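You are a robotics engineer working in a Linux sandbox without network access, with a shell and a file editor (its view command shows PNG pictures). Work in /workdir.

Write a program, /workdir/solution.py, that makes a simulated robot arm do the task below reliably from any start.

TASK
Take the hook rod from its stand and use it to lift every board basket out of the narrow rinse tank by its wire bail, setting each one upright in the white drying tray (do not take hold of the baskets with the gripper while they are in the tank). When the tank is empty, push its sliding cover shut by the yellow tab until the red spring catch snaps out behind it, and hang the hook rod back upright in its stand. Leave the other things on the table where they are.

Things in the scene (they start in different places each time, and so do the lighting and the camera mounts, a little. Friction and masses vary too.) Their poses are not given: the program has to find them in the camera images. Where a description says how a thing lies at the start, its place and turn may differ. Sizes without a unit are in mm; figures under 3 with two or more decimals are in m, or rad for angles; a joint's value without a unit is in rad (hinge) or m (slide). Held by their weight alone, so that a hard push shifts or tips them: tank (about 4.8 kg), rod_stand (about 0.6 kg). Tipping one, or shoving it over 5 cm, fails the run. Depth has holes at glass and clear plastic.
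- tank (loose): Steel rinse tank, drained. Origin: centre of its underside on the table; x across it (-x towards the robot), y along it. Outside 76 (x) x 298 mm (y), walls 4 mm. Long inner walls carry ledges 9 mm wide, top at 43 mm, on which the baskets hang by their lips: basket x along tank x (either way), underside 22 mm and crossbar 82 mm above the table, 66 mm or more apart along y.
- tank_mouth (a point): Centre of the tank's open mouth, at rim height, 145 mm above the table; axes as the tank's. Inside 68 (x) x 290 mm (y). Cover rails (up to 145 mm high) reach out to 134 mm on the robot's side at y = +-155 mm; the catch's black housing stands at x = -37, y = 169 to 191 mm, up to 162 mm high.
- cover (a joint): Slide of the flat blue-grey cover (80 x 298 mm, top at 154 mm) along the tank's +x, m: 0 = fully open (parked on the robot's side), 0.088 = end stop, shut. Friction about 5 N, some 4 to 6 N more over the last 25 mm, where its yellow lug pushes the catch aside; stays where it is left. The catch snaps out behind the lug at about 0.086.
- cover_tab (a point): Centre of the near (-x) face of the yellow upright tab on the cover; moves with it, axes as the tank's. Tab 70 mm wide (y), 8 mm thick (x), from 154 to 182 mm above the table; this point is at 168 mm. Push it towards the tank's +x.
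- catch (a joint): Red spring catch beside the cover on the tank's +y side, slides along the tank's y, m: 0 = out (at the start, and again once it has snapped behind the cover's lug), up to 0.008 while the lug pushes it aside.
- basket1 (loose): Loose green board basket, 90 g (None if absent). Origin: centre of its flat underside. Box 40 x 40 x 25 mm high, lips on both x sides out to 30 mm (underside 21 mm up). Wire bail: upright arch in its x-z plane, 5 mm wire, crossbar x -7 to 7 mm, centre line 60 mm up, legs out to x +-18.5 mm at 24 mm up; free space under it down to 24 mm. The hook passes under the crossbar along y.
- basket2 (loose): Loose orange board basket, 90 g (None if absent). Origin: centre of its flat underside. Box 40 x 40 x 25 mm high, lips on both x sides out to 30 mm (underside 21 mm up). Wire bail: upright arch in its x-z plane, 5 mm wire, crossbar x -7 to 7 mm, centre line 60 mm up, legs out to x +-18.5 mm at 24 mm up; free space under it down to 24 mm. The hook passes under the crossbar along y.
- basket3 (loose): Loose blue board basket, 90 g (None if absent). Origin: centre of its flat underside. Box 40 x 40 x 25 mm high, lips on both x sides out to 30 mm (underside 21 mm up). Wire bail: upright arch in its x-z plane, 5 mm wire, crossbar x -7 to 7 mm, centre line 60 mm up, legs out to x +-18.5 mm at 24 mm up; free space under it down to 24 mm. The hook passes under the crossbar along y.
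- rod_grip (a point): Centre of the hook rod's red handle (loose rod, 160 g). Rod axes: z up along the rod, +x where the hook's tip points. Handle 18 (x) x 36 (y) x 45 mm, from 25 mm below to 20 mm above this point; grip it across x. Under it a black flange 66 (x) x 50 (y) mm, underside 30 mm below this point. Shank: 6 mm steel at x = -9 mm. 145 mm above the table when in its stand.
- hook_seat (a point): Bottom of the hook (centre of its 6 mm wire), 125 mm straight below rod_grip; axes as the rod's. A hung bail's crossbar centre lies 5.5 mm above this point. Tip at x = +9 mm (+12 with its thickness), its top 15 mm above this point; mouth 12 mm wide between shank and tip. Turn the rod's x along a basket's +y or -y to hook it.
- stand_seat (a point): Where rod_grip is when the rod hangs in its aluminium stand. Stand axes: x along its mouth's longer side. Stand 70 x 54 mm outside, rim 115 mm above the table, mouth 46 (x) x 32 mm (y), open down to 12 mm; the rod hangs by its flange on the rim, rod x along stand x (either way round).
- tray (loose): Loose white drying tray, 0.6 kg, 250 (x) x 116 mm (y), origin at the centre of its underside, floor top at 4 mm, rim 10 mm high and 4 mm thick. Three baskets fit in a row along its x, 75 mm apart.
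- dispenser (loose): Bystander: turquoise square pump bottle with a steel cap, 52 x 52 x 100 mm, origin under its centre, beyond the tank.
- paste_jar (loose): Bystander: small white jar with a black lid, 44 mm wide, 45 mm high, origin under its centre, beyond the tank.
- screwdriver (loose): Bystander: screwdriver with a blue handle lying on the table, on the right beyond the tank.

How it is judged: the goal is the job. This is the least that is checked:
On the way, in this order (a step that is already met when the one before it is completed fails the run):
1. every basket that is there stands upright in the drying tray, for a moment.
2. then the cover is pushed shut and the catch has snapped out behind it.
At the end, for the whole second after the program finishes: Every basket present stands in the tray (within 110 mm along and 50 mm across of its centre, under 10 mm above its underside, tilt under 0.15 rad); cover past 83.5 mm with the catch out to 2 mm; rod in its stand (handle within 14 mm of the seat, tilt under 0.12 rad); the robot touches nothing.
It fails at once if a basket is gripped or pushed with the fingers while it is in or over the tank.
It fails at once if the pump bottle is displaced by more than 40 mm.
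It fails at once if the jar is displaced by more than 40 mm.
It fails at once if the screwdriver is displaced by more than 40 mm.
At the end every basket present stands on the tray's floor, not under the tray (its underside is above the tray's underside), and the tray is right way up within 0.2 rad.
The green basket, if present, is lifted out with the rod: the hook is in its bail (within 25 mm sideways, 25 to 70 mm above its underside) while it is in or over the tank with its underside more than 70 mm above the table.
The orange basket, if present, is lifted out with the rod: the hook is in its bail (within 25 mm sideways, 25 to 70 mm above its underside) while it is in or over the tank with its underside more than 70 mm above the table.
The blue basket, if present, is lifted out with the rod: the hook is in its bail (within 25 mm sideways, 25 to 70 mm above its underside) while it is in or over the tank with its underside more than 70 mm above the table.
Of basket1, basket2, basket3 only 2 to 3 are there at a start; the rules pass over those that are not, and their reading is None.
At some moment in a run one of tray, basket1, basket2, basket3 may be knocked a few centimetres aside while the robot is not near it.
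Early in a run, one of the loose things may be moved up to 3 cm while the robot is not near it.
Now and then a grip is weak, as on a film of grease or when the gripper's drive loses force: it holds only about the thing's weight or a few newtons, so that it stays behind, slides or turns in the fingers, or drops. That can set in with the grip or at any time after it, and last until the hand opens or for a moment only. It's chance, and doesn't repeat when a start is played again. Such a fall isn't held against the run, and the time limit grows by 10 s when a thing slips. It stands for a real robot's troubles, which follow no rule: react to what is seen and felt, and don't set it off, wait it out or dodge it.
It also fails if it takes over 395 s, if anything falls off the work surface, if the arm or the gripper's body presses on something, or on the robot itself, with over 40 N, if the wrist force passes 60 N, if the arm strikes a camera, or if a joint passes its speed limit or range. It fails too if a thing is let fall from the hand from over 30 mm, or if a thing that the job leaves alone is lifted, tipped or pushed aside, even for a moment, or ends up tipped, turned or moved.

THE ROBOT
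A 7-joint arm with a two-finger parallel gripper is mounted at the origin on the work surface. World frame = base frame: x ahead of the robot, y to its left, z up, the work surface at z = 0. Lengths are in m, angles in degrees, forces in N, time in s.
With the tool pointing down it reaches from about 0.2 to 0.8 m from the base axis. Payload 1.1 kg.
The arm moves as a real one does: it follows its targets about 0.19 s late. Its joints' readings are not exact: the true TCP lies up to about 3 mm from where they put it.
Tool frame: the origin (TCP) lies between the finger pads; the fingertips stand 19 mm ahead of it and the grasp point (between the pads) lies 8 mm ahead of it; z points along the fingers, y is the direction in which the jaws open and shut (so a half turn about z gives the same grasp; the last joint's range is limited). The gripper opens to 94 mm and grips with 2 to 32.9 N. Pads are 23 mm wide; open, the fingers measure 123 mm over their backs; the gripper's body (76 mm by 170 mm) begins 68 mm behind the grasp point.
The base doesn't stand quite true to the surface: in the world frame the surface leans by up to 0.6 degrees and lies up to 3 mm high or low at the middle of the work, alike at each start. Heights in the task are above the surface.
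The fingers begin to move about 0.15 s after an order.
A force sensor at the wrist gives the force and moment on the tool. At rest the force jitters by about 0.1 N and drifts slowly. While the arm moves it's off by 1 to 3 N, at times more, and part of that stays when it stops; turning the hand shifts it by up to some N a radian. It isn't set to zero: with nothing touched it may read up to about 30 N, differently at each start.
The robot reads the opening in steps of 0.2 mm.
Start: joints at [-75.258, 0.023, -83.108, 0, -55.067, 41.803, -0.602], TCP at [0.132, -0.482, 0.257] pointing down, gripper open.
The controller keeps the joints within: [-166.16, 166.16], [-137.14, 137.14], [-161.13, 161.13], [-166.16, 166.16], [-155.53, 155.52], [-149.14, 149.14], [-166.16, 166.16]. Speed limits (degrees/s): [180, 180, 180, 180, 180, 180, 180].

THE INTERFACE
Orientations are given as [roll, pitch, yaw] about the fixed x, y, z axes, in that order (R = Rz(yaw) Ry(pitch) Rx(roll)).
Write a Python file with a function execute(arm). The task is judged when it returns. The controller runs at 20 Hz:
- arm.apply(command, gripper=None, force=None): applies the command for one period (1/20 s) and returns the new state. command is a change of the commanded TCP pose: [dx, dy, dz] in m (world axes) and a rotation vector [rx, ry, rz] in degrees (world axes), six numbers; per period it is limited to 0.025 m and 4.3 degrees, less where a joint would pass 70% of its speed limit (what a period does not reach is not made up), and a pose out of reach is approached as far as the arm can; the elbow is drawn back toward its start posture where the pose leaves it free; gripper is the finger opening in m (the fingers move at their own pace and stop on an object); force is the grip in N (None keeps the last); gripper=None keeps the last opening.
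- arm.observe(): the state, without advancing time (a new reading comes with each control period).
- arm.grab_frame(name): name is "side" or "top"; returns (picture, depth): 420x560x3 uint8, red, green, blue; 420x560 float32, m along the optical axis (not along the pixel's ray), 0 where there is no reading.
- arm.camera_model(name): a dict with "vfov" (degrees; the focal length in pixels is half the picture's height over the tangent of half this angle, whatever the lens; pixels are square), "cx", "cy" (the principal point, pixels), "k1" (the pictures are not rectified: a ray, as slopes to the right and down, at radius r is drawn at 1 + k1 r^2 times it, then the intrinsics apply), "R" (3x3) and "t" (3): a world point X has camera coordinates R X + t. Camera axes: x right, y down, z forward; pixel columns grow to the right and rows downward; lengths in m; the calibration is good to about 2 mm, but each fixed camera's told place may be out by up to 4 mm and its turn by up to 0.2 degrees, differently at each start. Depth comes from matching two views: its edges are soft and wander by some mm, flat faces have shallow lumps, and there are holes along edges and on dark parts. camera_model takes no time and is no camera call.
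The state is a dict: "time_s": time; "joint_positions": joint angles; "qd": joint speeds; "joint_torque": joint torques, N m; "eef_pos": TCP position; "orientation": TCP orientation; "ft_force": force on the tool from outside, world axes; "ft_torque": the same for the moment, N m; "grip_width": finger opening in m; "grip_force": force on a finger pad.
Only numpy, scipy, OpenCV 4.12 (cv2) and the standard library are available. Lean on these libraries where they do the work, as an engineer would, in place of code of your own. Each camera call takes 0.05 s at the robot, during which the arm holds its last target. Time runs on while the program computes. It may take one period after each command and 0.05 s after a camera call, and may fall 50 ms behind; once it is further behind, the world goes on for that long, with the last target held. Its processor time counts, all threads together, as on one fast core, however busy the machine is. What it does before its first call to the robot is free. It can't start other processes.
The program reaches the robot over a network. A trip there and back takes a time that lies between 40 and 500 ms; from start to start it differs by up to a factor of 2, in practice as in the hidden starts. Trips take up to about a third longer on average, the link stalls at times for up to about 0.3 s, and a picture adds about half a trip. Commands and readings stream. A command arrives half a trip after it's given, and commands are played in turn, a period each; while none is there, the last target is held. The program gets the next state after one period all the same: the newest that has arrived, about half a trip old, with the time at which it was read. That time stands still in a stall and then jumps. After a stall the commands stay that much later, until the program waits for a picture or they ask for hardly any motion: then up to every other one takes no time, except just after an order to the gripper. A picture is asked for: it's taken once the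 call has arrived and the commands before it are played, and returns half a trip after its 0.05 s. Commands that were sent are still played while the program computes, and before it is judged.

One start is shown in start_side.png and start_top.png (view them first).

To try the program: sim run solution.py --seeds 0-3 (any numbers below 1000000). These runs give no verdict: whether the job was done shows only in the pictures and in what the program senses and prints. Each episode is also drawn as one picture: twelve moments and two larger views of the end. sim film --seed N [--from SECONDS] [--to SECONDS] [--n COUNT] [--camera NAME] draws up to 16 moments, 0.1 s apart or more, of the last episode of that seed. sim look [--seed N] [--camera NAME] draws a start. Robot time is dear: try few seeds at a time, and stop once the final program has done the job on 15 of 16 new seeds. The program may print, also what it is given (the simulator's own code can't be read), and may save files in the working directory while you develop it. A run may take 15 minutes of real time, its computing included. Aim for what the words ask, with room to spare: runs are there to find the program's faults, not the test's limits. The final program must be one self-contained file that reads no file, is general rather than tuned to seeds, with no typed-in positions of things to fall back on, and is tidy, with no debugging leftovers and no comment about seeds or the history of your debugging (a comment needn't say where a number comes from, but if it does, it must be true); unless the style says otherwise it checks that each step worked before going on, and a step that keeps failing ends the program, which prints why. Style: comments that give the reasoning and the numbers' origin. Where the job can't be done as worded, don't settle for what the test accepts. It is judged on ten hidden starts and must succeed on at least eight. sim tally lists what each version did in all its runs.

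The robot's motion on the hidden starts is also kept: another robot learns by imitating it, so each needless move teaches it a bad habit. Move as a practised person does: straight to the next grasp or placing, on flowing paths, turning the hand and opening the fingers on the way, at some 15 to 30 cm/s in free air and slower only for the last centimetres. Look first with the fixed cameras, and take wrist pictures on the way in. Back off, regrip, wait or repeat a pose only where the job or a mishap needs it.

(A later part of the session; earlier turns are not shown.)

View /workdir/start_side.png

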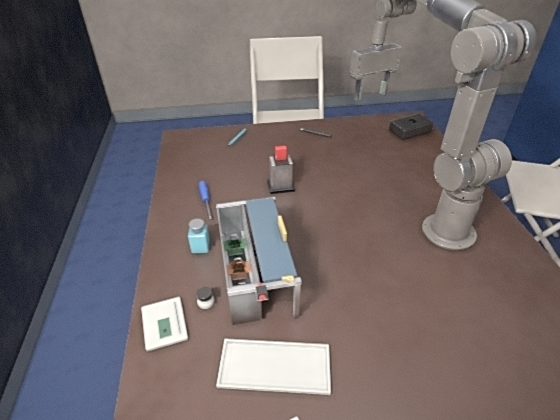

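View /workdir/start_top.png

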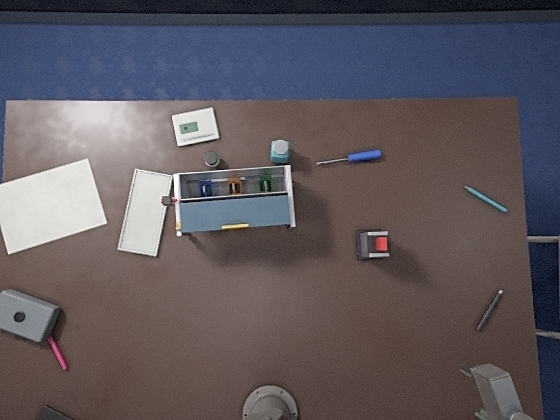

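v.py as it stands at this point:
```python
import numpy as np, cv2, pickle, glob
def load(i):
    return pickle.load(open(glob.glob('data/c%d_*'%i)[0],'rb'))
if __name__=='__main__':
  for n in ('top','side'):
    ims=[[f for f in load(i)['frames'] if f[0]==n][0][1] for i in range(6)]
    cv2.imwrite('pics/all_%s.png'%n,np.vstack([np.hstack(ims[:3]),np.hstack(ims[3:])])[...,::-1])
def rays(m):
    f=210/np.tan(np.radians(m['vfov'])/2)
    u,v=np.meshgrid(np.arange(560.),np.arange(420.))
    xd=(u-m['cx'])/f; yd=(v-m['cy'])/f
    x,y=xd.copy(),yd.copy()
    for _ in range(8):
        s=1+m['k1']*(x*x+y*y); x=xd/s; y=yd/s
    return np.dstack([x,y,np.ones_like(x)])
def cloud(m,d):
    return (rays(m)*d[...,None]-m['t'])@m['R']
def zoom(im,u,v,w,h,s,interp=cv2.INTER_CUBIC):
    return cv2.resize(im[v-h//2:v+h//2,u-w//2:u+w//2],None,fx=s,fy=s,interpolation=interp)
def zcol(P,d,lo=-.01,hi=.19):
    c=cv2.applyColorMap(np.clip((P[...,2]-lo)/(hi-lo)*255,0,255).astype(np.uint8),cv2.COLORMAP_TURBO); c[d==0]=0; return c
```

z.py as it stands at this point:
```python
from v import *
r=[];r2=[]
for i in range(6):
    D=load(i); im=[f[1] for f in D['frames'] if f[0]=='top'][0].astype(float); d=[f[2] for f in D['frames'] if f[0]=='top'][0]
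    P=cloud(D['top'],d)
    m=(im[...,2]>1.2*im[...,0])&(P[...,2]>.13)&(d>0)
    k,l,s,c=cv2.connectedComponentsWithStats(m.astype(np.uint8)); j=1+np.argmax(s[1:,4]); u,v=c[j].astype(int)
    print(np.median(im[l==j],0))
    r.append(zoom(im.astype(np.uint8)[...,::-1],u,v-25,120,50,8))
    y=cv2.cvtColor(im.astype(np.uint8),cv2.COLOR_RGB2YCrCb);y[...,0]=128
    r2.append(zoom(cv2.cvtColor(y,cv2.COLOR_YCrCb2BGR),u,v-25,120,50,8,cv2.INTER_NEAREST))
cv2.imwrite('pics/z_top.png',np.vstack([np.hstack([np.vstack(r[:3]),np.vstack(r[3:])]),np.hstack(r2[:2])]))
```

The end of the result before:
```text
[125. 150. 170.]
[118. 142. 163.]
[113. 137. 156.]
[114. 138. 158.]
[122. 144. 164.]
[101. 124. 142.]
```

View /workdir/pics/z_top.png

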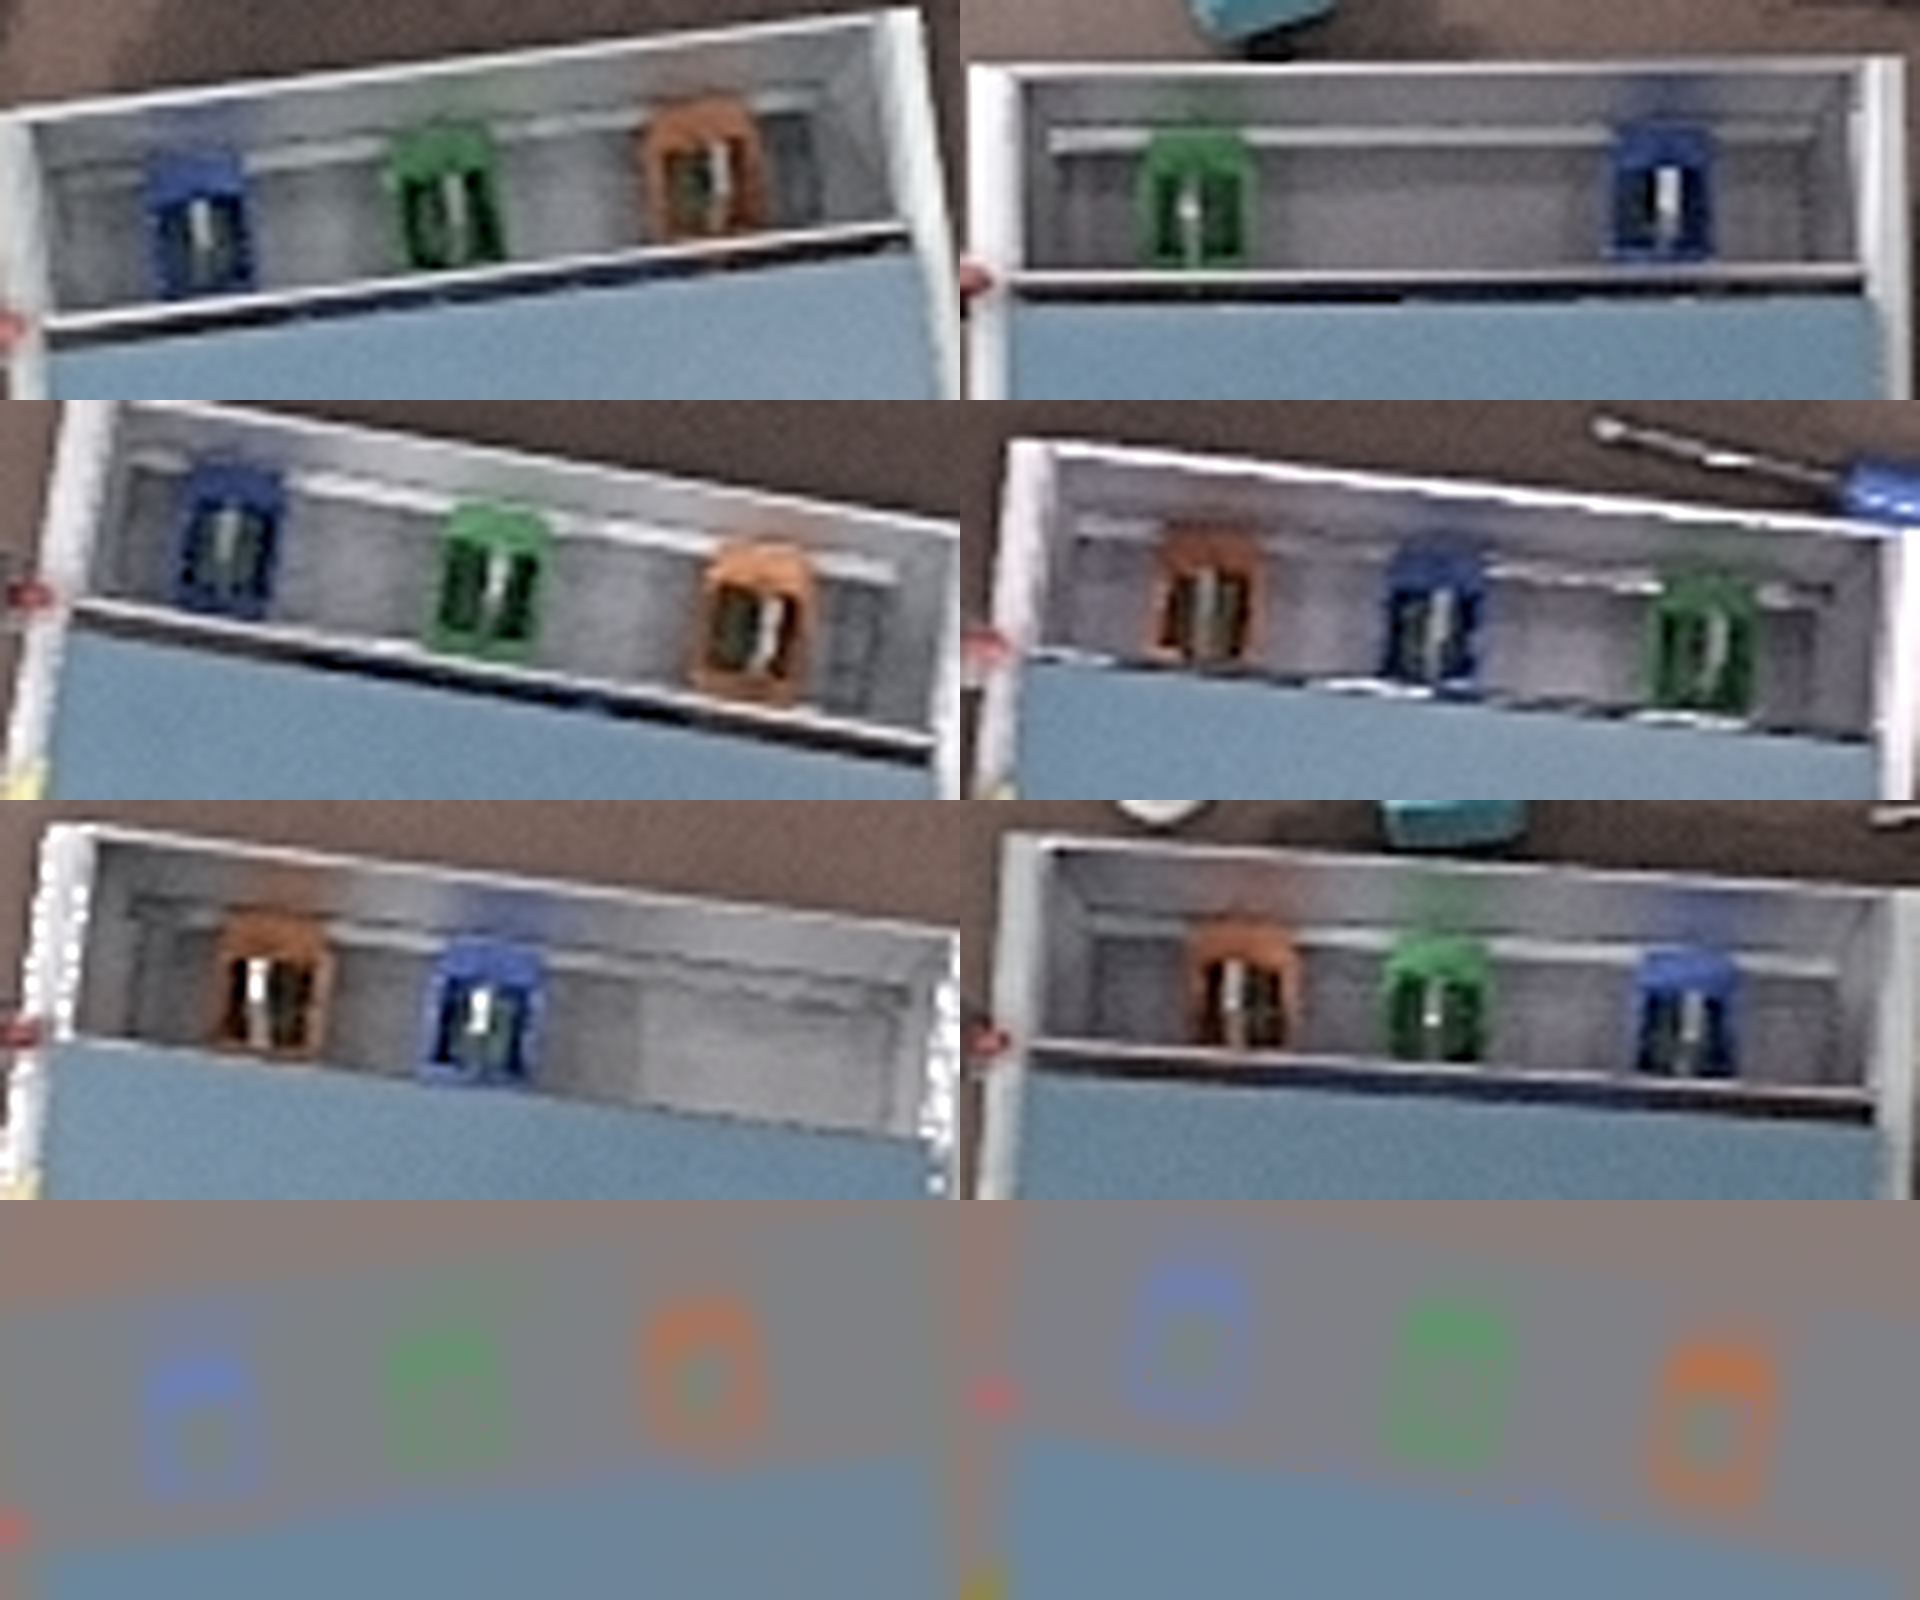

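```bash
cd /workdir; cat > core.py <<'E'
import itertools

import cv2
import numpy as np
from scipy import ndimage
from scipy.optimize import least_squares
from scipy.spatial.transform import Rotation

cv2.setNumThreads(1)
MM = 1e-3
UP = np.array([0.0, 0.0, 1.0])


def rot_z(a):
    return np.array([[np.cos(a), -np.sin(a), 0], [np.sin(a), np.cos(a), 0], [0, 0, 1]])


def wrap(a, period=2 * np.pi):
    return (a + period / 2) % period - period / 2


def place(pose, points):
    return np.asarray(points, float) @ rot_z(pose[2]).T + [pose[0], pose[1], 0]


def local(pose, points):
    return (np.asarray(points, float) - [pose[0], pose[1], 0]) @ rot_z(pose[2])


def box(xs, ys, zs):
    return np.array(list(itertools.product(xs, ys, zs)), float) * MM


def grid(xs, ys, z):
    return np.stack(np.broadcast_arrays(xs[:, None], ys[None, :], z), -1)


def peak(values, positions):
    i = int(np.clip(np.argmax(values), 1, len(values) - 2))
    a, b, c = values[i - 1:i + 2]
    shift = np.clip(0.5 * (a - c) / min(a - 2 * b + c, -1e-9), -1, 1)
    return positions[i] + shift * (positions[1] - positions[0])


class Camera:
    def __init__(self, model):
        self.R, self.t = np.array(model["R"]), np.array(model["t"])
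        self.k1 = model["k1"]
        self.centre = np.array([model["cx"], model["cy"]])
        self.focal = 210 / np.tan(np.radians(model["vfov"]) / 2)
        drawn = (np.dstack(np.meshgrid(np.arange(560.0), np.arange(420.0))) - self.centre) / self.focal
        slopes = drawn
        for _ in range(4):
            slopes = drawn / (1 + self.k1 * (slopes ** 2).sum(-1, keepdims=True))
        self.rays = np.dstack([slopes, np.ones((420, 560))]).astype(np.float32)
        self.depth_scale = 1.0

    @property
    def eye(self):
        return -self.t @ self.R

    def project(self, points):
        c = points @ self.R.T + self.t
        s = c[..., :2] / c[..., 2:]
        return s * (1 + self.k1 * (s ** 2).sum(-1, keepdims=True)) * self.focal + self.centre

    def cloud(self, depth):
        d = np.where(depth > 0, depth * np.float32(self.depth_scale), np.float32("nan"))
        return (self.rays * d[..., None] - self.t.astype(np.float32)) @ self.R.astype(np.float32)

    def on_level(self, mask, z):
        rays = self.rays[mask] @ self.R
        return self.eye + rays * ((z - self.eye[2]) / rays[:, 2:])

    def sample(self, image, points):
        return lookup(image, self.project(points))


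def lookup(image, uv):
    return cv2.remap(image, uv.astype(np.float32), None, cv2.INTER_LINEAR, borderMode=cv2.BORDER_REPLICATE)


class View:
    def __init__(self, cam, picture, depth):
        self.cam, self.depth = cam, depth
        self.r, self.g, self.b = cv2.split(picture.astype(np.float32))
        self.grey = 0.3 * self.r + 0.59 * self.g + 0.11 * self.b
        self.points = cam.cloud(depth)
        self.height = self.points[..., 2]


def table_plane(cam, depth):
    p = cam.cloud(depth)[::3, ::3].reshape(-1, 3).astype(float)
    p = p[(abs(p[:, 0] - 0.5) < 0.3) & (abs(p[:, 1]) < 0.5) & (abs(p[:, 2]) < 0.03)]
    A = np.c_[p[:, :2], np.ones(len(p))]
    keep = np.ones(len(p), bool)
    for _ in range(5):
        plane = np.linalg.lstsq(A[keep], p[keep, 2], rcond=None)[0]
        off = p[:, 2] - A @ plane
        keep = abs(off) < 2.5 * off[keep].std()
    return plane


def level_cameras(cams, depths):
    planes = [table_plane(c, d) for c, d in zip(cams, depths)]
    a, b, height = np.mean(planes, 0)
    lean = Rotation.from_rotvec([b, -a, 0]).as_matrix()
    origin = np.array([0, 0, height])
    for cam, plane in zip(cams, planes):
        cam.t = cam.t + cam.R @ origin
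        cam.R = cam.R @ lean
        own = plane @ [0.5, 0, 1] - (0.5 * a + height)
        cam.depth_scale = cam.eye[2] / (cam.eye[2] - own)
    return lean, origin


def largest_blob(mask, least):
    count, labels, stats, _ = cv2.connectedComponentsWithStats(mask.astype(np.uint8))
    if count < 2 or stats[1:, cv2.CC_STAT_AREA].max() < least:
        return None
    return labels == 1 + np.argmax(stats[1:, cv2.CC_STAT_AREA])


def fit_outline(cam, score, solid, guess, contrast, reaches=(4, 2, 2), prior=None):
    p = np.array(guess, float)
    for reach in reaches:
        corners = solid(p)
        uv = cam.project(corners)
        hull = cv2.convexHull(uv.astype(np.float32), returnPoints=False).ravel()
        mix, normals = [], []
        for i, j in zip(hull, np.roll(hull, -1)):
            edge = uv[j] - uv[i]
            length = np.hypot(*edge)
            if length < 4:
                continue
            s = np.linspace(1.5 / length, 1 - 1.5 / length, int(min(length - 2, 40)))[:, None]
            mix.append((1 - s) * np.eye(len(uv))[i] + s * np.eye(len(uv))[j])
            normals.append(np.tile([edge[1] / length, -edge[0] / length], (len(s), 1)))
        mix, normals = np.vstack(mix), np.vstack(normals)
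        start = cam.project(mix @ corners)
        steps = np.arange(-reach, reach + 0.01, 0.25)
        line = start[:, None] + steps[None, :, None] * normals[:, None]
        fall = lookup(score, line - normals[:, None]) - lookup(score, line + normals[:, None])
        weight = np.maximum(fall - 0.7 * fall.max(1, keepdims=True), 0) + 1e-9
        found = start + normals * (weight @ steps / weight.sum(1))[:, None]
        good = fall.max(1) > contrast
        if good.sum() < 8:
            return p, 0.0

        def misfit(q):
            return ((cam.project(mix[good] @ solid(q)) - found[good]) * normals[good]).sum(1)

        def cost(q):
            return misfit(q) if prior is None else np.r_[misfit(q), (q - guess) / prior]

        p = least_squares(cost, p, loss="soft_l1", f_scale=0.3, x_scale="jac", max_nfev=8).x
    return p, np.sum(abs(misfit(p)) < 1) / len(mix)


COVER_TOP = box((-40, 40), (-149, 149), (154,))
HANDLE = box((-9, 9), (-18, 18), (-25, 20))


def find_cover(view):
    blue = view.b - view.r
    blob = largest_blob((blue > 0.15 * view.grey) & (abs(view.height - 0.154) < 0.02), 600)
    if blob is None:
        return None
    (x, y), (w, h), turn = cv2.minAreaRect(view.cam.on_level(blob, 0.154)[:, :2].astype(np.float32))
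    yaw = wrap(np.radians(turn + (90 if w > h else 0)), np.pi)
    return fit_outline(view.cam, blue, lambda p: place(p, COVER_TOP), [x, y, yaw], 7)


def redness(view):
    return view.r - np.maximum(view.g, view.b) - 2*abs(view.g - view.b)


def find_handle(view):
    red = redness(view)
    blob = largest_blob((red > 45) & (view.height > 0.1), 50)
    (x, y), (w, h), turn = cv2.minAreaRect(view.cam.on_level(blob, 0.145)[:, :2].astype(np.float32))
    return max((fit_outline(view.cam, view.r-view.g, lambda p: place(p, HANDLE + 0.145 * UP), [x, y, a], 12) for a in np.radians([0,45,90,135])), key=lambda f: f[1])
E
cat > z.py <<'E'
from v import load
from core import *
import time
ims=[]
for i in range(6):
    D=load(i)
    cams={n:Camera(D[n]) for n in ('top','side')}
    fr={n:[f[1:] for f in D['frames'] if f[0]==n] for n in cams}
    level_cameras(list(cams.values()),[fr[n][0][1] for n in cams])
    for n in cams:
      for k in range(2):
        t=time.time()
        V=View(cams[n],*fr[n][k]); c,q=find_cover(V); h,q2=find_handle(V)
        f=lambda p:np.round([p[0]*1e3,p[1]*1e3,np.degrees(p[2])],1)
        print(i,n,f(c),round(q,2),f(h),round(q2,2),round(time.time()-t,3), np.nanmedian(cams[n].sample(V.height,place(c,grid(np.linspace(-.02,.02,9),np.linspace(-.1,.1,9),.154)))))
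      if n=='top':
        xs=np.arange(.15,-.06,-.00033)
        ims.append(cams[n].sample(fr[n][0][0],place(c,grid(xs,np.arange(.2,-.2,-.00045),.145)))[...,::-1])
        xs=np.arange(.09,.15,.0005)
        g=cams[n].sample(V.grey,place(c,grid(xs,np.linspace(-.13,.13,60),.145)))
        pr=np.median(g,1); rid=pr[10:-10]-(pr[:-20]+pr[20:])/2
        print('   rim',peak(rid,xs[10:-10])*1e3-36,rid.max())
cv2.imwrite('pics/z_top.png',np.hstack([np.vstack(ims[:3]),np.vstack(ims[3:])]))
E
python3 z.py
```

View /workdir/pics/z_top.png

```text
0 top [561.  -70.5   7.8] 0.87 [574.5 411.  118.4] 0.9 0.081 0.1536592
0 top [561.  -70.6   7.8] 0.87 [574.7 411.3 120.9] 0.9 0.089 0.1528404
   rim 85.63830533623698 111.37806
0 side [563.4 -67.7   8. ] 0.84 [577.7 407.6 100. ] 0.85 0.074 0.15249676
0 side [563.4 -67.7   8.1] 0.84 [577.7 407.7  99.9] 0.81 0.068 0.15230456
1 top [468.  -83.   -8.4] 0.89 [469.1 288.   78.9] 0.94 0.054 0.15395372
1 top [468.  -83.   -8.4] 0.89 [468.8 288.   72.2] 0.91 0.059 0.15374573
   rim 86.59828731417659 92.888245
1 side [469.4 -79.3  -8.5] 0.76 [469.  285.4  75.2] 1.0 0.084 0.15316331
1 side [469.4 -79.2  -8.5] 0.75 [469.  285.4  75.1] 1.0 0.084 0.15285215
2 top [550.  -11.1  -7.1] 0.86 [559.3 320.5  93.4] 0.97 0.064 0.1533261
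2 top [550.  -11.1  -7.1] 0.84 [559.4 320.5  93.6] 0.97 0.078 0.15396245
   rim 77.64066253602506 65.1557
2 side [551.1  -7.   -7. ] 0.73 [560.2 320.2  88.9] 1.0 0.085 0.15390933
2 side [551.1  -7.1  -6.9] 0.73 [560.2 320.1  88.4] 1.0 0.095 0.15418905
3 top [565.4 -42.8   1.4] 0.9 [593.9 269.6  68.6] 0.91 0.085 0.1536746
3 top [565.4 -42.9   1.4] 0.91 [593.7 269.3  69.6] 0.97 0.091 0.15360491
   rim 86.9444672316313 89.16146
3 side [568.  -39.    1.4] 0.78 [595.2 271.4  76.1] 1.0 0.102 0.15323803
3 side [568.  -38.9   1.4] 0.76 [595.2 271.3  76. ] 1.0 0.106 0.15384275
4 top [580.5 -99.   -7.4] 0.9 [492.  343.8  91.3] 0.94 0.056 0.15353599
4 top [580.5 -98.9  -7.4] 0.9 [492.  343.8  91.5] 0.97 0.066 0.1538984
   rim 79.89486682415011 154.61765
4 side [ 586.2 -104.2   -6.9] 0.83 [494.7 336.  104.4] 0.81 0.07 0.15354893
4 side [ 586.1 -104.2   -6.9] 0.84 [494.6 336.  104.8] 0.81 0.083 0.15442623
5 top [595.3 -10.5  -3.7] 0.82 [ 428.4 -238.2   82.5] 1.0 0.095 0.15407579
5 top [595.4 -10.5  -3.7] 0.8 [ 428.4 -238.1   83. ] 1.0 0.083 0.15430398
   rim 87.42066177725793 80.31352
5 side [595.2  -9.7  -3.9] 0.79 [ 428.3 -239.8   81.6] 1.0 0.085 0.15408796
5 side [595.2  -9.8  -3.9] 0.78 [ 428.2 -239.9   81.6] 1.0 0.089 0.15399805
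```

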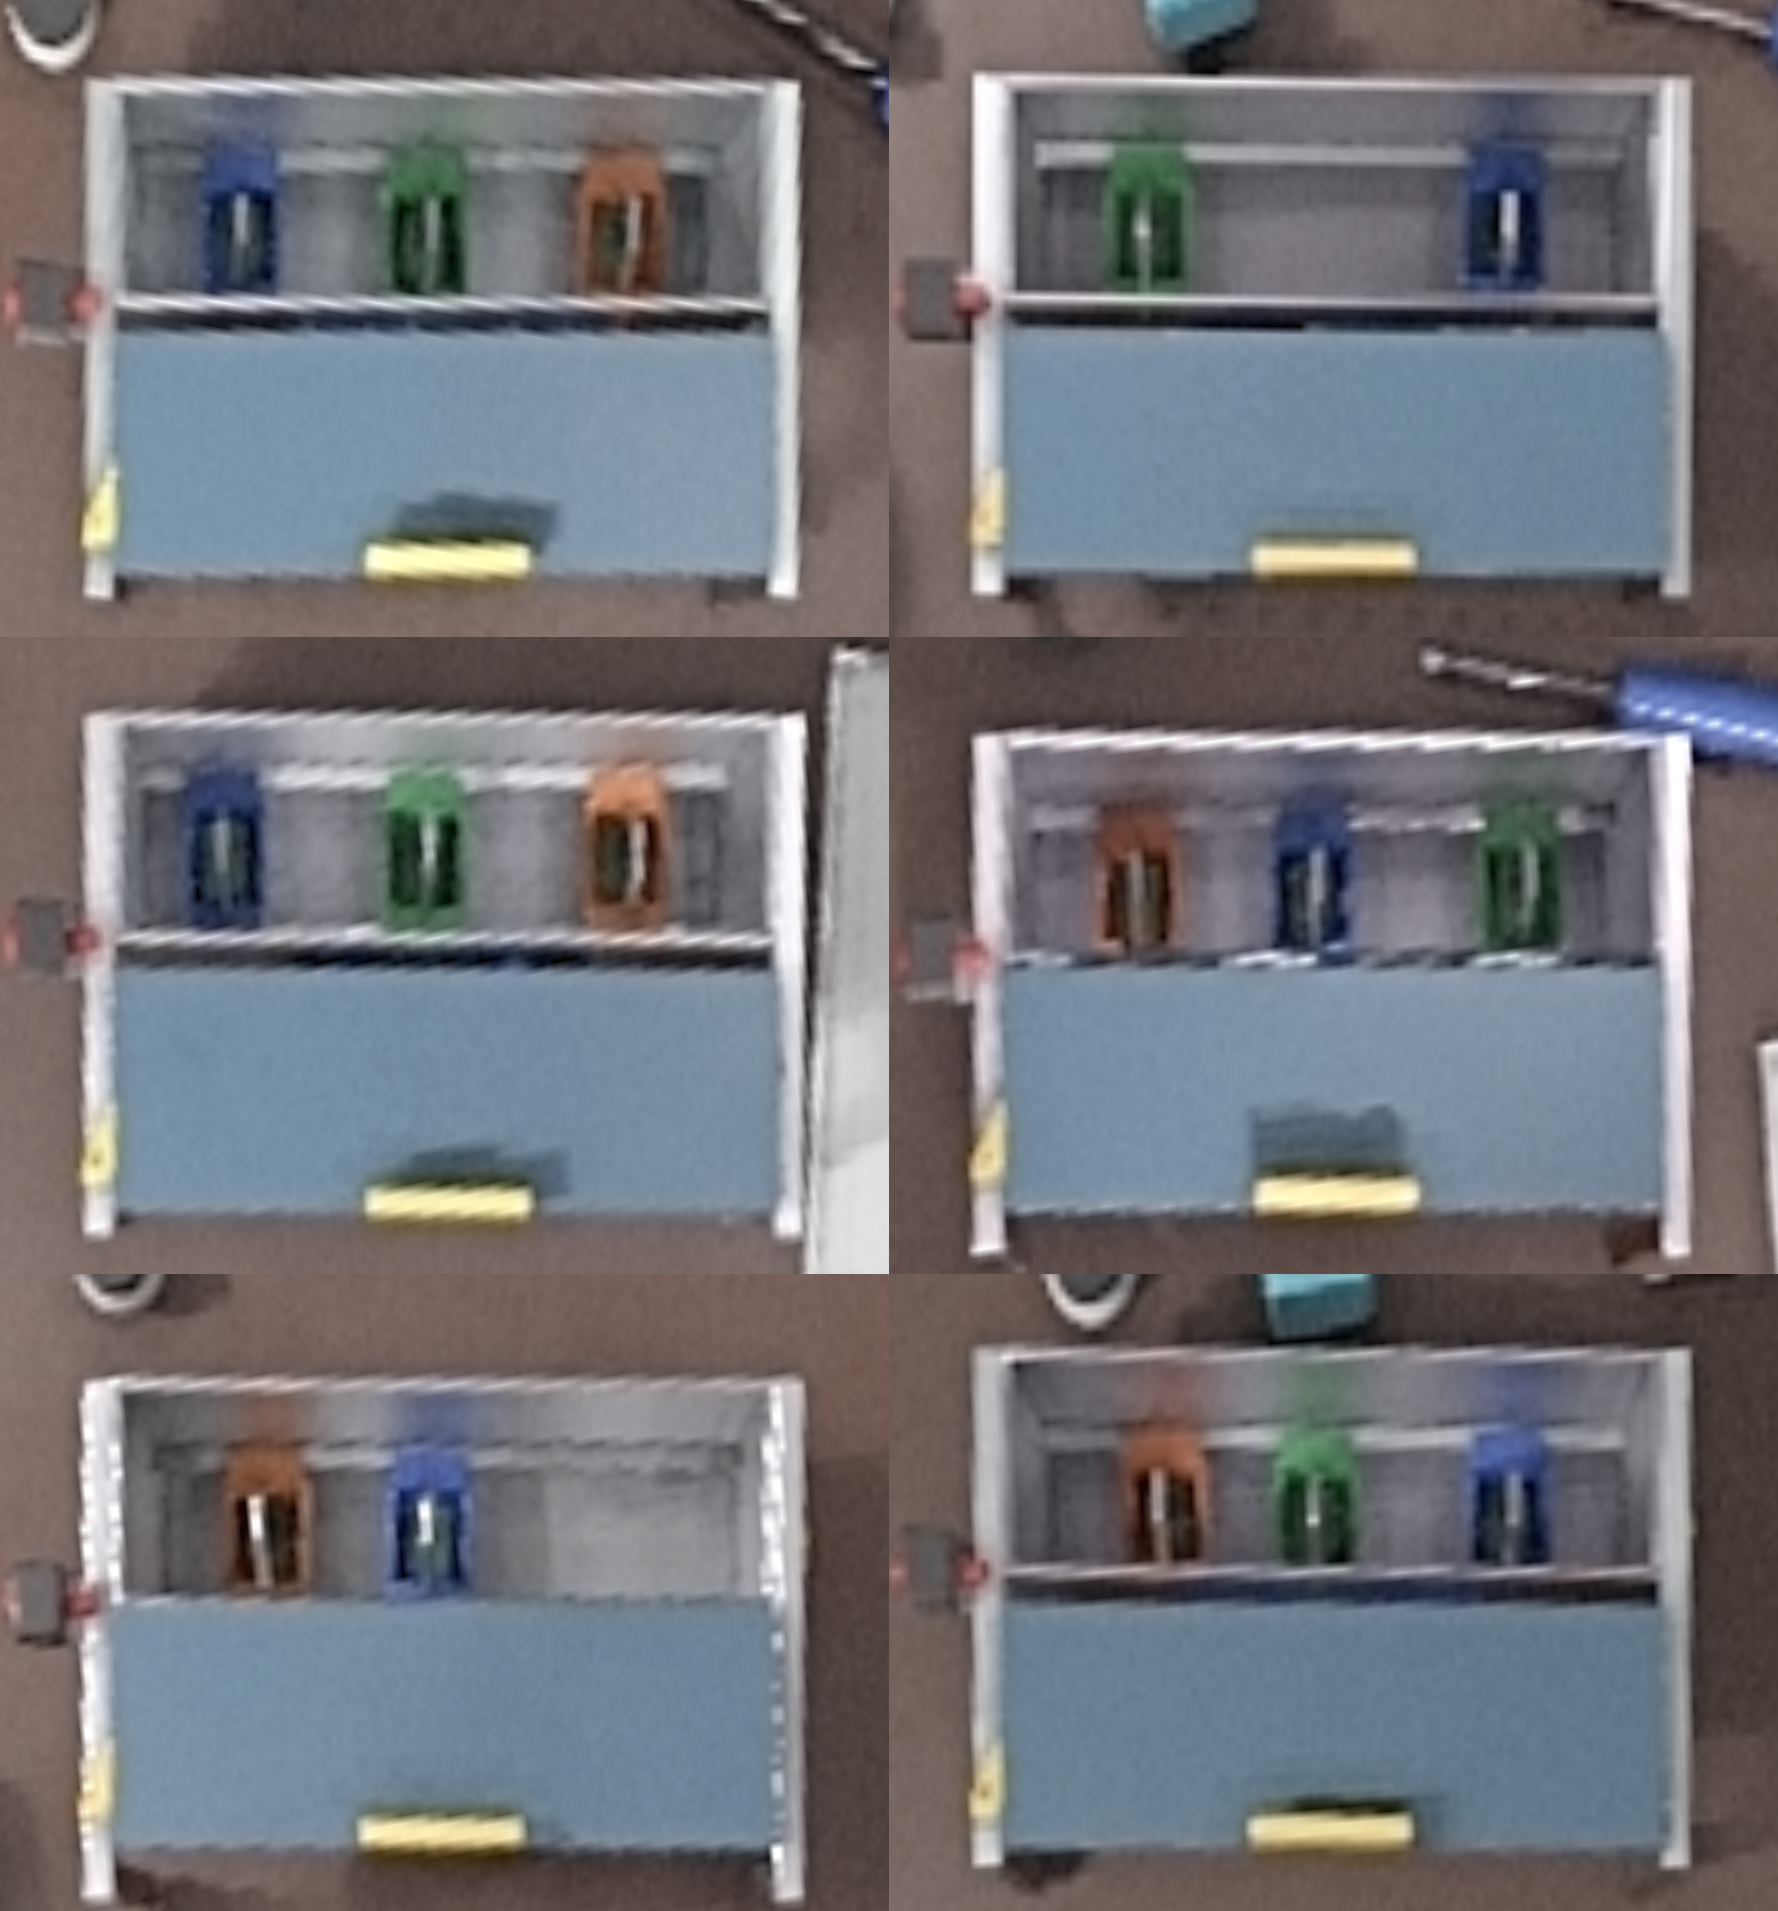

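```bash
cd /workdir; cat >> core.py <<'E'


def match(cam, image, z, near, span, turns, template, cell=1.5 * MM):
    """template: function of (x, y) in mm -> pattern, with half size"""
    pattern = template.astype(np.float32)
    nx, ny = [int(s / cell) + (n - 1) / 2 for s, n in zip(np.broadcast_to(span, 2), pattern.shape)]
    xs, ys = np.arange(-nx, nx + 0.1) * cell, np.arange(-ny, ny + 0.1) * cell
    flat = grid(xs, ys, z)
    scores = np.array([cv2.matchTemplate(cam.sample(image, place([near[0], near[1], near[2] + a], flat)), pattern, cv2.TM_CCOEFF_NORMED) for a in turns])
    k, i, j = np.unravel_index(np.argmax(scores), scores.shape)
    turn = near[2] + turns[k]
    centred = lambda n: (np.arange(n) - (n - 1) / 2) * cell
    x, y, _ = place([near[0], near[1], turn], [peak(scores[k, :, j], centred(scores.shape[1])), peak(scores[k, i], centred(scores.shape[2])), 0])
    if len(turns) > 2:
        turn = near[2] + peak(scores.max((1, 2)), turns)
    return np.array([x, y, turn]), scores.max()


def drawing(half_x, half_y, patches, cell=1.5):
    """patches: (half x, half y, value)"""
    x, y = np.meshgrid(np.arange(-int(half_x / cell), int(half_x / cell) + 1) * cell, np.arange(-int(half_y / cell), int(half_y / cell) + 1) * cell, indexing="ij")
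    out = np.zeros(x.shape)
    for hx, hy, value in patches:
        cover = np.clip((hx - abs(x)) / cell + 0.5, 0, 1) * np.clip((hy - abs(y)) / cell + 0.5, 0, 1)
        out += cover * (value - out)
    return ndimage.gaussian_filter(out, 1.0)

STAND_FULL = drawing(36, 42, [(27, 35, 1), (33, 25, 0)])

def find_tank(view):
    c,q=find_cover(view)
    xs=np.arange(.09,.15,.0005)
    g=view.cam.sample(view.grey,place(c,grid(xs,np.linspace(-.13,.13,60),.145)))
    pr=np.median(g,1); rid=pr[10:-10]-(pr[:-20]+pr[20:])/2
    d=peak(rid,xs[10:-10])-.036
    return np.r_[place(c,[d,0,0])[:2],c[2]]

def find_stand(view,h):
    return match(view.cam,view.b,.115,[h[0],h[1],0],.012,np.radians(np.arange(0,180,3)),STAND_FULL)

BASKET = drawing(36, 27, [(30,15,1),(20,20,1),(17,17,.3)])
def basket_colour(view,name):
    r,g,b=view.r,view.g,view.b
    return {'green':g-np.maximum(r,b),'orange':r-b-np.maximum(g-b,0)*0-8,'blue':b-np.maximum(r,g)}[name]
E
cat > z.py <<'E'
from v import load
from core import *
import time
ims=[]
for i in range(6):
    D=load(i)
    cams={n:Camera(D[n]) for n in ('top','side')}
    fr={n:[f[1:] for f in D['frames'] if f[0]==n] for n in cams}
    level_cameras(list(cams.values()),[fr[n][0][1] for n in cams])
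    for n in cams:
        t=time.time()
        V=View(cams[n],*fr[n][0]); c=find_tank(V); h,q2=find_handle(V); s,q=find_stand(V,h)
        f=lambda p:np.round([p[0]*1e3,p[1]*1e3,np.degrees(p[2])],1)
        print(i,n,f(c),f(h),f(s),round(q,2),round(time.time()-t,3))
        if n=='top':
          ims.append(cams[n].sample(fr[n][0][0],place(c,grid(np.arange(.04,-.04,-.00025),np.arange(.15,-.15,-.00025),.047)))[...,::-1].copy())
          for x in (30,20,0,-20): ims[-1][160-4*x,::4]=(0,255,255)
cv2.imwrite('pics/z_top.png',np.vstack(ims))
E
python3 z.py
cat > robot.py <<'E'

PERIOD = 0.05
def hand_rotation(pose):
    return Rotation.from_euler("ZXY", [pose[3], np.pi, pose[4]])

class Hand:
    def __init__(self, arm, lean, origin):
        self.arm, self.lean, self.origin = arm, Rotation.from_matrix(lean), origin
        self.state = arm.observe()
        self.target = self.pose()
        self.turn = self.lean.inv() * Rotation.from_euler("xyz", self.state["orientation"], degrees=True)
    def pose(self):
        s=self.state
        R=self.lean.inv() * Rotation.from_euler("xyz", s["orientation"], degrees=True)
        M=R.as_matrix()
        yaw=np.arctan2(M[0,1],-M[1,1])%(2*np.pi)
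        return np.r_[self.lean.inv().apply(s["eef_pos"]-self.origin),yaw,np.arctan2(M[2,0],-M[2,2])]
    def step(self,pose,gripper=None,force=None):
        R=hand_rotation(pose)
        self.state=self.arm.apply(np.r_[self.lean.apply(pose[:3]-self.target[:3]),self.lean.apply((R*self.turn.inv()).as_rotvec(degrees=True))],gripper,force)
        self.target,self.turn=np.array(pose),R
        LOG.append((self.target.copy(),self.pose(),self.state))
    def move(self,legs,gripper=None):
        poses,times=[self.target],[0]
        for pose,speed in legs:
            d=np.array(pose)-poses[-1]
            times.append(times[-1]+max(np.linalg.norm(d[:3])/speed,np.linalg.norm(d[3:])/1.2,1e-3)); poses.append(np.array(pose))
        t=np.arange(-9,times[-1]/PERIOD+10)*PERIOD
        w=np.hanning(11)[1:-1]; w/=w.sum()
        path=np.array([np.convolve(np.interp(t,times,c),w,'valid') for c in np.array(poses).T]).T
        for p in path[1:]:
            self.step(p,gripper); gripper=None
    def hold(self,t,gripper=None,force=None):
        for _ in range(int(t/PERIOD)):
            self.step(self.target,gripper,force); gripper=force=None
LOG=[]
E
cat > e1.py <<'E'
import pickle,time
def execute(arm):
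    out={'models':{n:arm.camera_model(n) for n in ('top','side')},'shots':[],'log':LOG}
    cams={n:Camera(m) for n,m in out['models'].items()}
    fr={n:arm.grab_frame(n) for n in cams}
    out['first']=fr
    lean,origin=level_cameras(list(cams.values()),[fr[n][1] for n in cams])
    H=Hand(arm,lean,origin)
    def shot(tag):
        H.hold(.2)
        f={n:arm.grab_frame(n) for n in cams}; H.state=arm.observe()
        out['shots'].append((tag,f,H.pose(),H.target.copy()))
        print(tag,round(H.state['time_s'],1),np.round((H.pose()-H.target)*1e3,1),H.state['ft_force'].round(1),H.state['grip_width'],H.state['grip_force'],H.state['joint_positions'].round())
        return View(cams['top'],*f['top'])
    V=View(cams['top'],*fr['top']); tank=find_tank(V); h,_=find_handle(V); s,_=find_stand(V,h)
    yaw=np.pi+wrap(s[2]+np.pi/2,np.pi); ty=np.pi+tank[2]
    P=lambda p,z,a:np.r_[p[0],p[1],z,a,0]
    try:
        H.move([(P(h,.27,yaw),.28),(P(h,.21,yaw),.15)],gripper=.05); shot('pre')
        H.move([(P(h,.147,yaw),.08)]); H.hold(.9,0,32.9); shot('grip')
        H.move([(P(h,.30,yaw),.15)]); shot('lift')
        H.move([(P(h,.34,yaw),.15),(P(place(tank,[-.1,np.sign(h[1])*.15,0]),.36,ty+1.0),.25)]); shot('turn')
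        H.move([(P(place(tank,[-.1,0,0]),.36,ty-1.57),.25)]); shot('turn2')
        H.move([(P(place(tank,[0,-.05,0]),.34,ty),.25)]); shot('over')
        H.move([(P(place(tank,[0,.05,0]),.30,ty),.25)]); shot('over2')
        H.move([(P(place(tank,[0,.05,0]),.245,ty),.1)]); shot('in')
    finally:
        pickle.dump(out,open('/workdir/data/e%d.pkl'%(h[1]>0),'wb'))
E
cat core.py robot.py e1.py > exp.py; sim run exp.py --seeds 4-5
```

View /workdir/pics/z_top.png

```text
0 top [645.7 -58.8   7.8] [574.5 411.  118.4] [575.4 409.9 106.7] 0.7 0.172
0 side [648.2 -55.8   8. ] [577.7 407.6 100. ] [577.6 410.  104.9] 0.82 0.171
1 top [553.7 -95.5  -8.4] [469.1 288.   78.9] [469.8 286.4  75.5] 0.83 0.148
1 side [554.8 -92.1  -8.5] [469.  285.4  75.2] [470.  287.7  75.6] 0.91 0.147
2 top [627.1 -20.7  -7.1] [559.3 320.5  93.4] [559.1 320.2  90.8] 0.82 0.15
2 side [618.2 -15.2  -7. ] [560.2 320.2  88.9] [559.9 322.2  90.7] 0.93 0.151
3 top [652.3 -40.6   1.4] [593.9 269.6  68.6] [593.2 269.3  71.9] 0.86 0.165
3 side [654.3 -36.9   1.4] [595.2 271.4  76.1] [596.  274.5  72.2] 0.89 0.118
4 top [ 659.7 -109.4   -7.4] [492.  343.8  91.3] [492.6 342.  100.6] 0.85 0.091
4 side [ 665.5 -113.9   -6.9] [494.7 336.  104.4] [494.7 339.   98.8] 0.81 0.104
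5 top [682.7 -16.2  -3.7] [ 428.4 -238.2   82.5] [ 428.7 -237.    84.4] 0.92 0.096
5 side [681.2 -15.6  -3.9] [ 428.3 -239.8   81.6] [ 429.5 -232.2   85.2] 0.82 0.115
seed 4: ran (28.48 s, 0.14 s of it while the program computed)
  peaks (forces smoothed over 0.04 s; joint_speed as a share of its limit): {'wrist_N': 1.11, 'joint_speed': 0.4}
  printed:
    pre 6.5 [ 0.1 -0.4  0.9 -0.  -1.9] [-8.8 -1.4 -3.2] 0.05 0.0 [ 34.  17. -71.   0. -48.  44.  23.]
    grip 9.8 [-0.   0.2  0.3  0.8 -1.9] [-8.6 -1.1 -2.7] 0.018000000000000002 3.452972061932087 [ 34.  19. -77.   0. -46.  39.  23.]
    lift 12.6 [-0.3 -0.6  1.5  0.1 -2.2] [-8.2 -1.1 -3.4] 0.0004 0.0 [ 34.  16. -61.   0. -50.  53.  23.]
    turn 15.7 [ 0.1 -0.6  1.1 -0.2 -1.7] [-8.1 -0.7 -3.1] 0.0004 0.0 [  4.  15. -56.   0. -51.  58. -46.]
    turn2 19.6 [ 0.1 -0.4  0.9  0.1 -1.7] [-10.7  -0.3  -3.3] 0.0004 0.0 [-11.  13. -59.   0. -52.  57.  87.]
    over 22.5 [-0.1 -1.   0.8 -0.6 -1.5] [-9.  -1.  -3.1] 0.0004 0.0 [-14.  30. -41.   0. -42.  66.  -7.]
    over2 24.6 [ 0.1 -0.4  0.8 -0.3 -1.9] [-9.5 -1.3 -3.1] 0.0004 0.0 [ -6.  28. -48.   0. -43.  61.   2.]
    in 27.0 [ 0.4 -0.2  1.3  0.3 -3.3] [-9.3 -1.4 -3.5] 0.0004 0.0 [ -6.  28. -54.   0. -42.  55.   2.]
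seed 5: ran (30.02 s, 0.2 s of it while the program computed)
  peaks (forces smoothed over 0.04 s; joint_speed as a share of its limit): {'wrist_N': 7.47, 'joint_speed': 0.42}
  printed:
    pre 5.2 [ 0.1 -0.4  0.8 -0.  -1.9] [  1.7 -12.   -1.9] 0.05 0.0 [-30.  -0. -89.   0. -54.  38. -24.]
    grip 9.1 [ 0.4 -0.2  1.1  1.  -2.5] [  0.5 -12.    5.2] 0.0178 32.893595695495605 [-30.   2. -95.   0. -51.  33. -24.]
    lift 12.3 [ 0.2 -0.1  1.6  0.1 -3.6] [  1.5 -11.7  -4. ] 0.0178 32.88012385368347 [-30.  -1. -79.   0. -57.  46. -24.]
    turn 15.6 [ 0.1 -0.3  0.3  0.1 -1.8] [  1.7 -12.8  -3.6] 0.0178 32.88008093833923 [-17.  17. -53.   1. -50.  60. -70.]
    turn2 19.8 [-0.1 -0.4  0.8 -0.  -1.8] [  3.1 -10.7  -3.2] 0.0178 32.88052439689636 [ -2.  15. -56.   0. -50.  59.  92.]
    over 23.4 [ 0.1 -0.6  0.8 -0.2 -1.9] [  1.2 -11.8  -3.6] 0.0178 32.87978768348694 [ -6.  32. -38.   0. -41.  69.  -3.]
    over2 25.8 [ 0.1 -0.4  0.9 -0.2 -1.9] [  1.4 -12.   -3.8] 0.0178 32.88013994693756 [  2.  32. -43.   1. -41.  64.   6.]
    in 28.4 [ 0.2 -0.2  1.1  0.1 -2.6] [  1.5 -11.8  -3.7] 0.0178 32.87980377674103 [  2.  31. -50.   0. -41.  58.   6.]
seed 4 drawn, picture: /workdir/pics/film_8_4.png
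seed 5 drawn, picture: /workdir/pics/film_8_5.png
2 run
```

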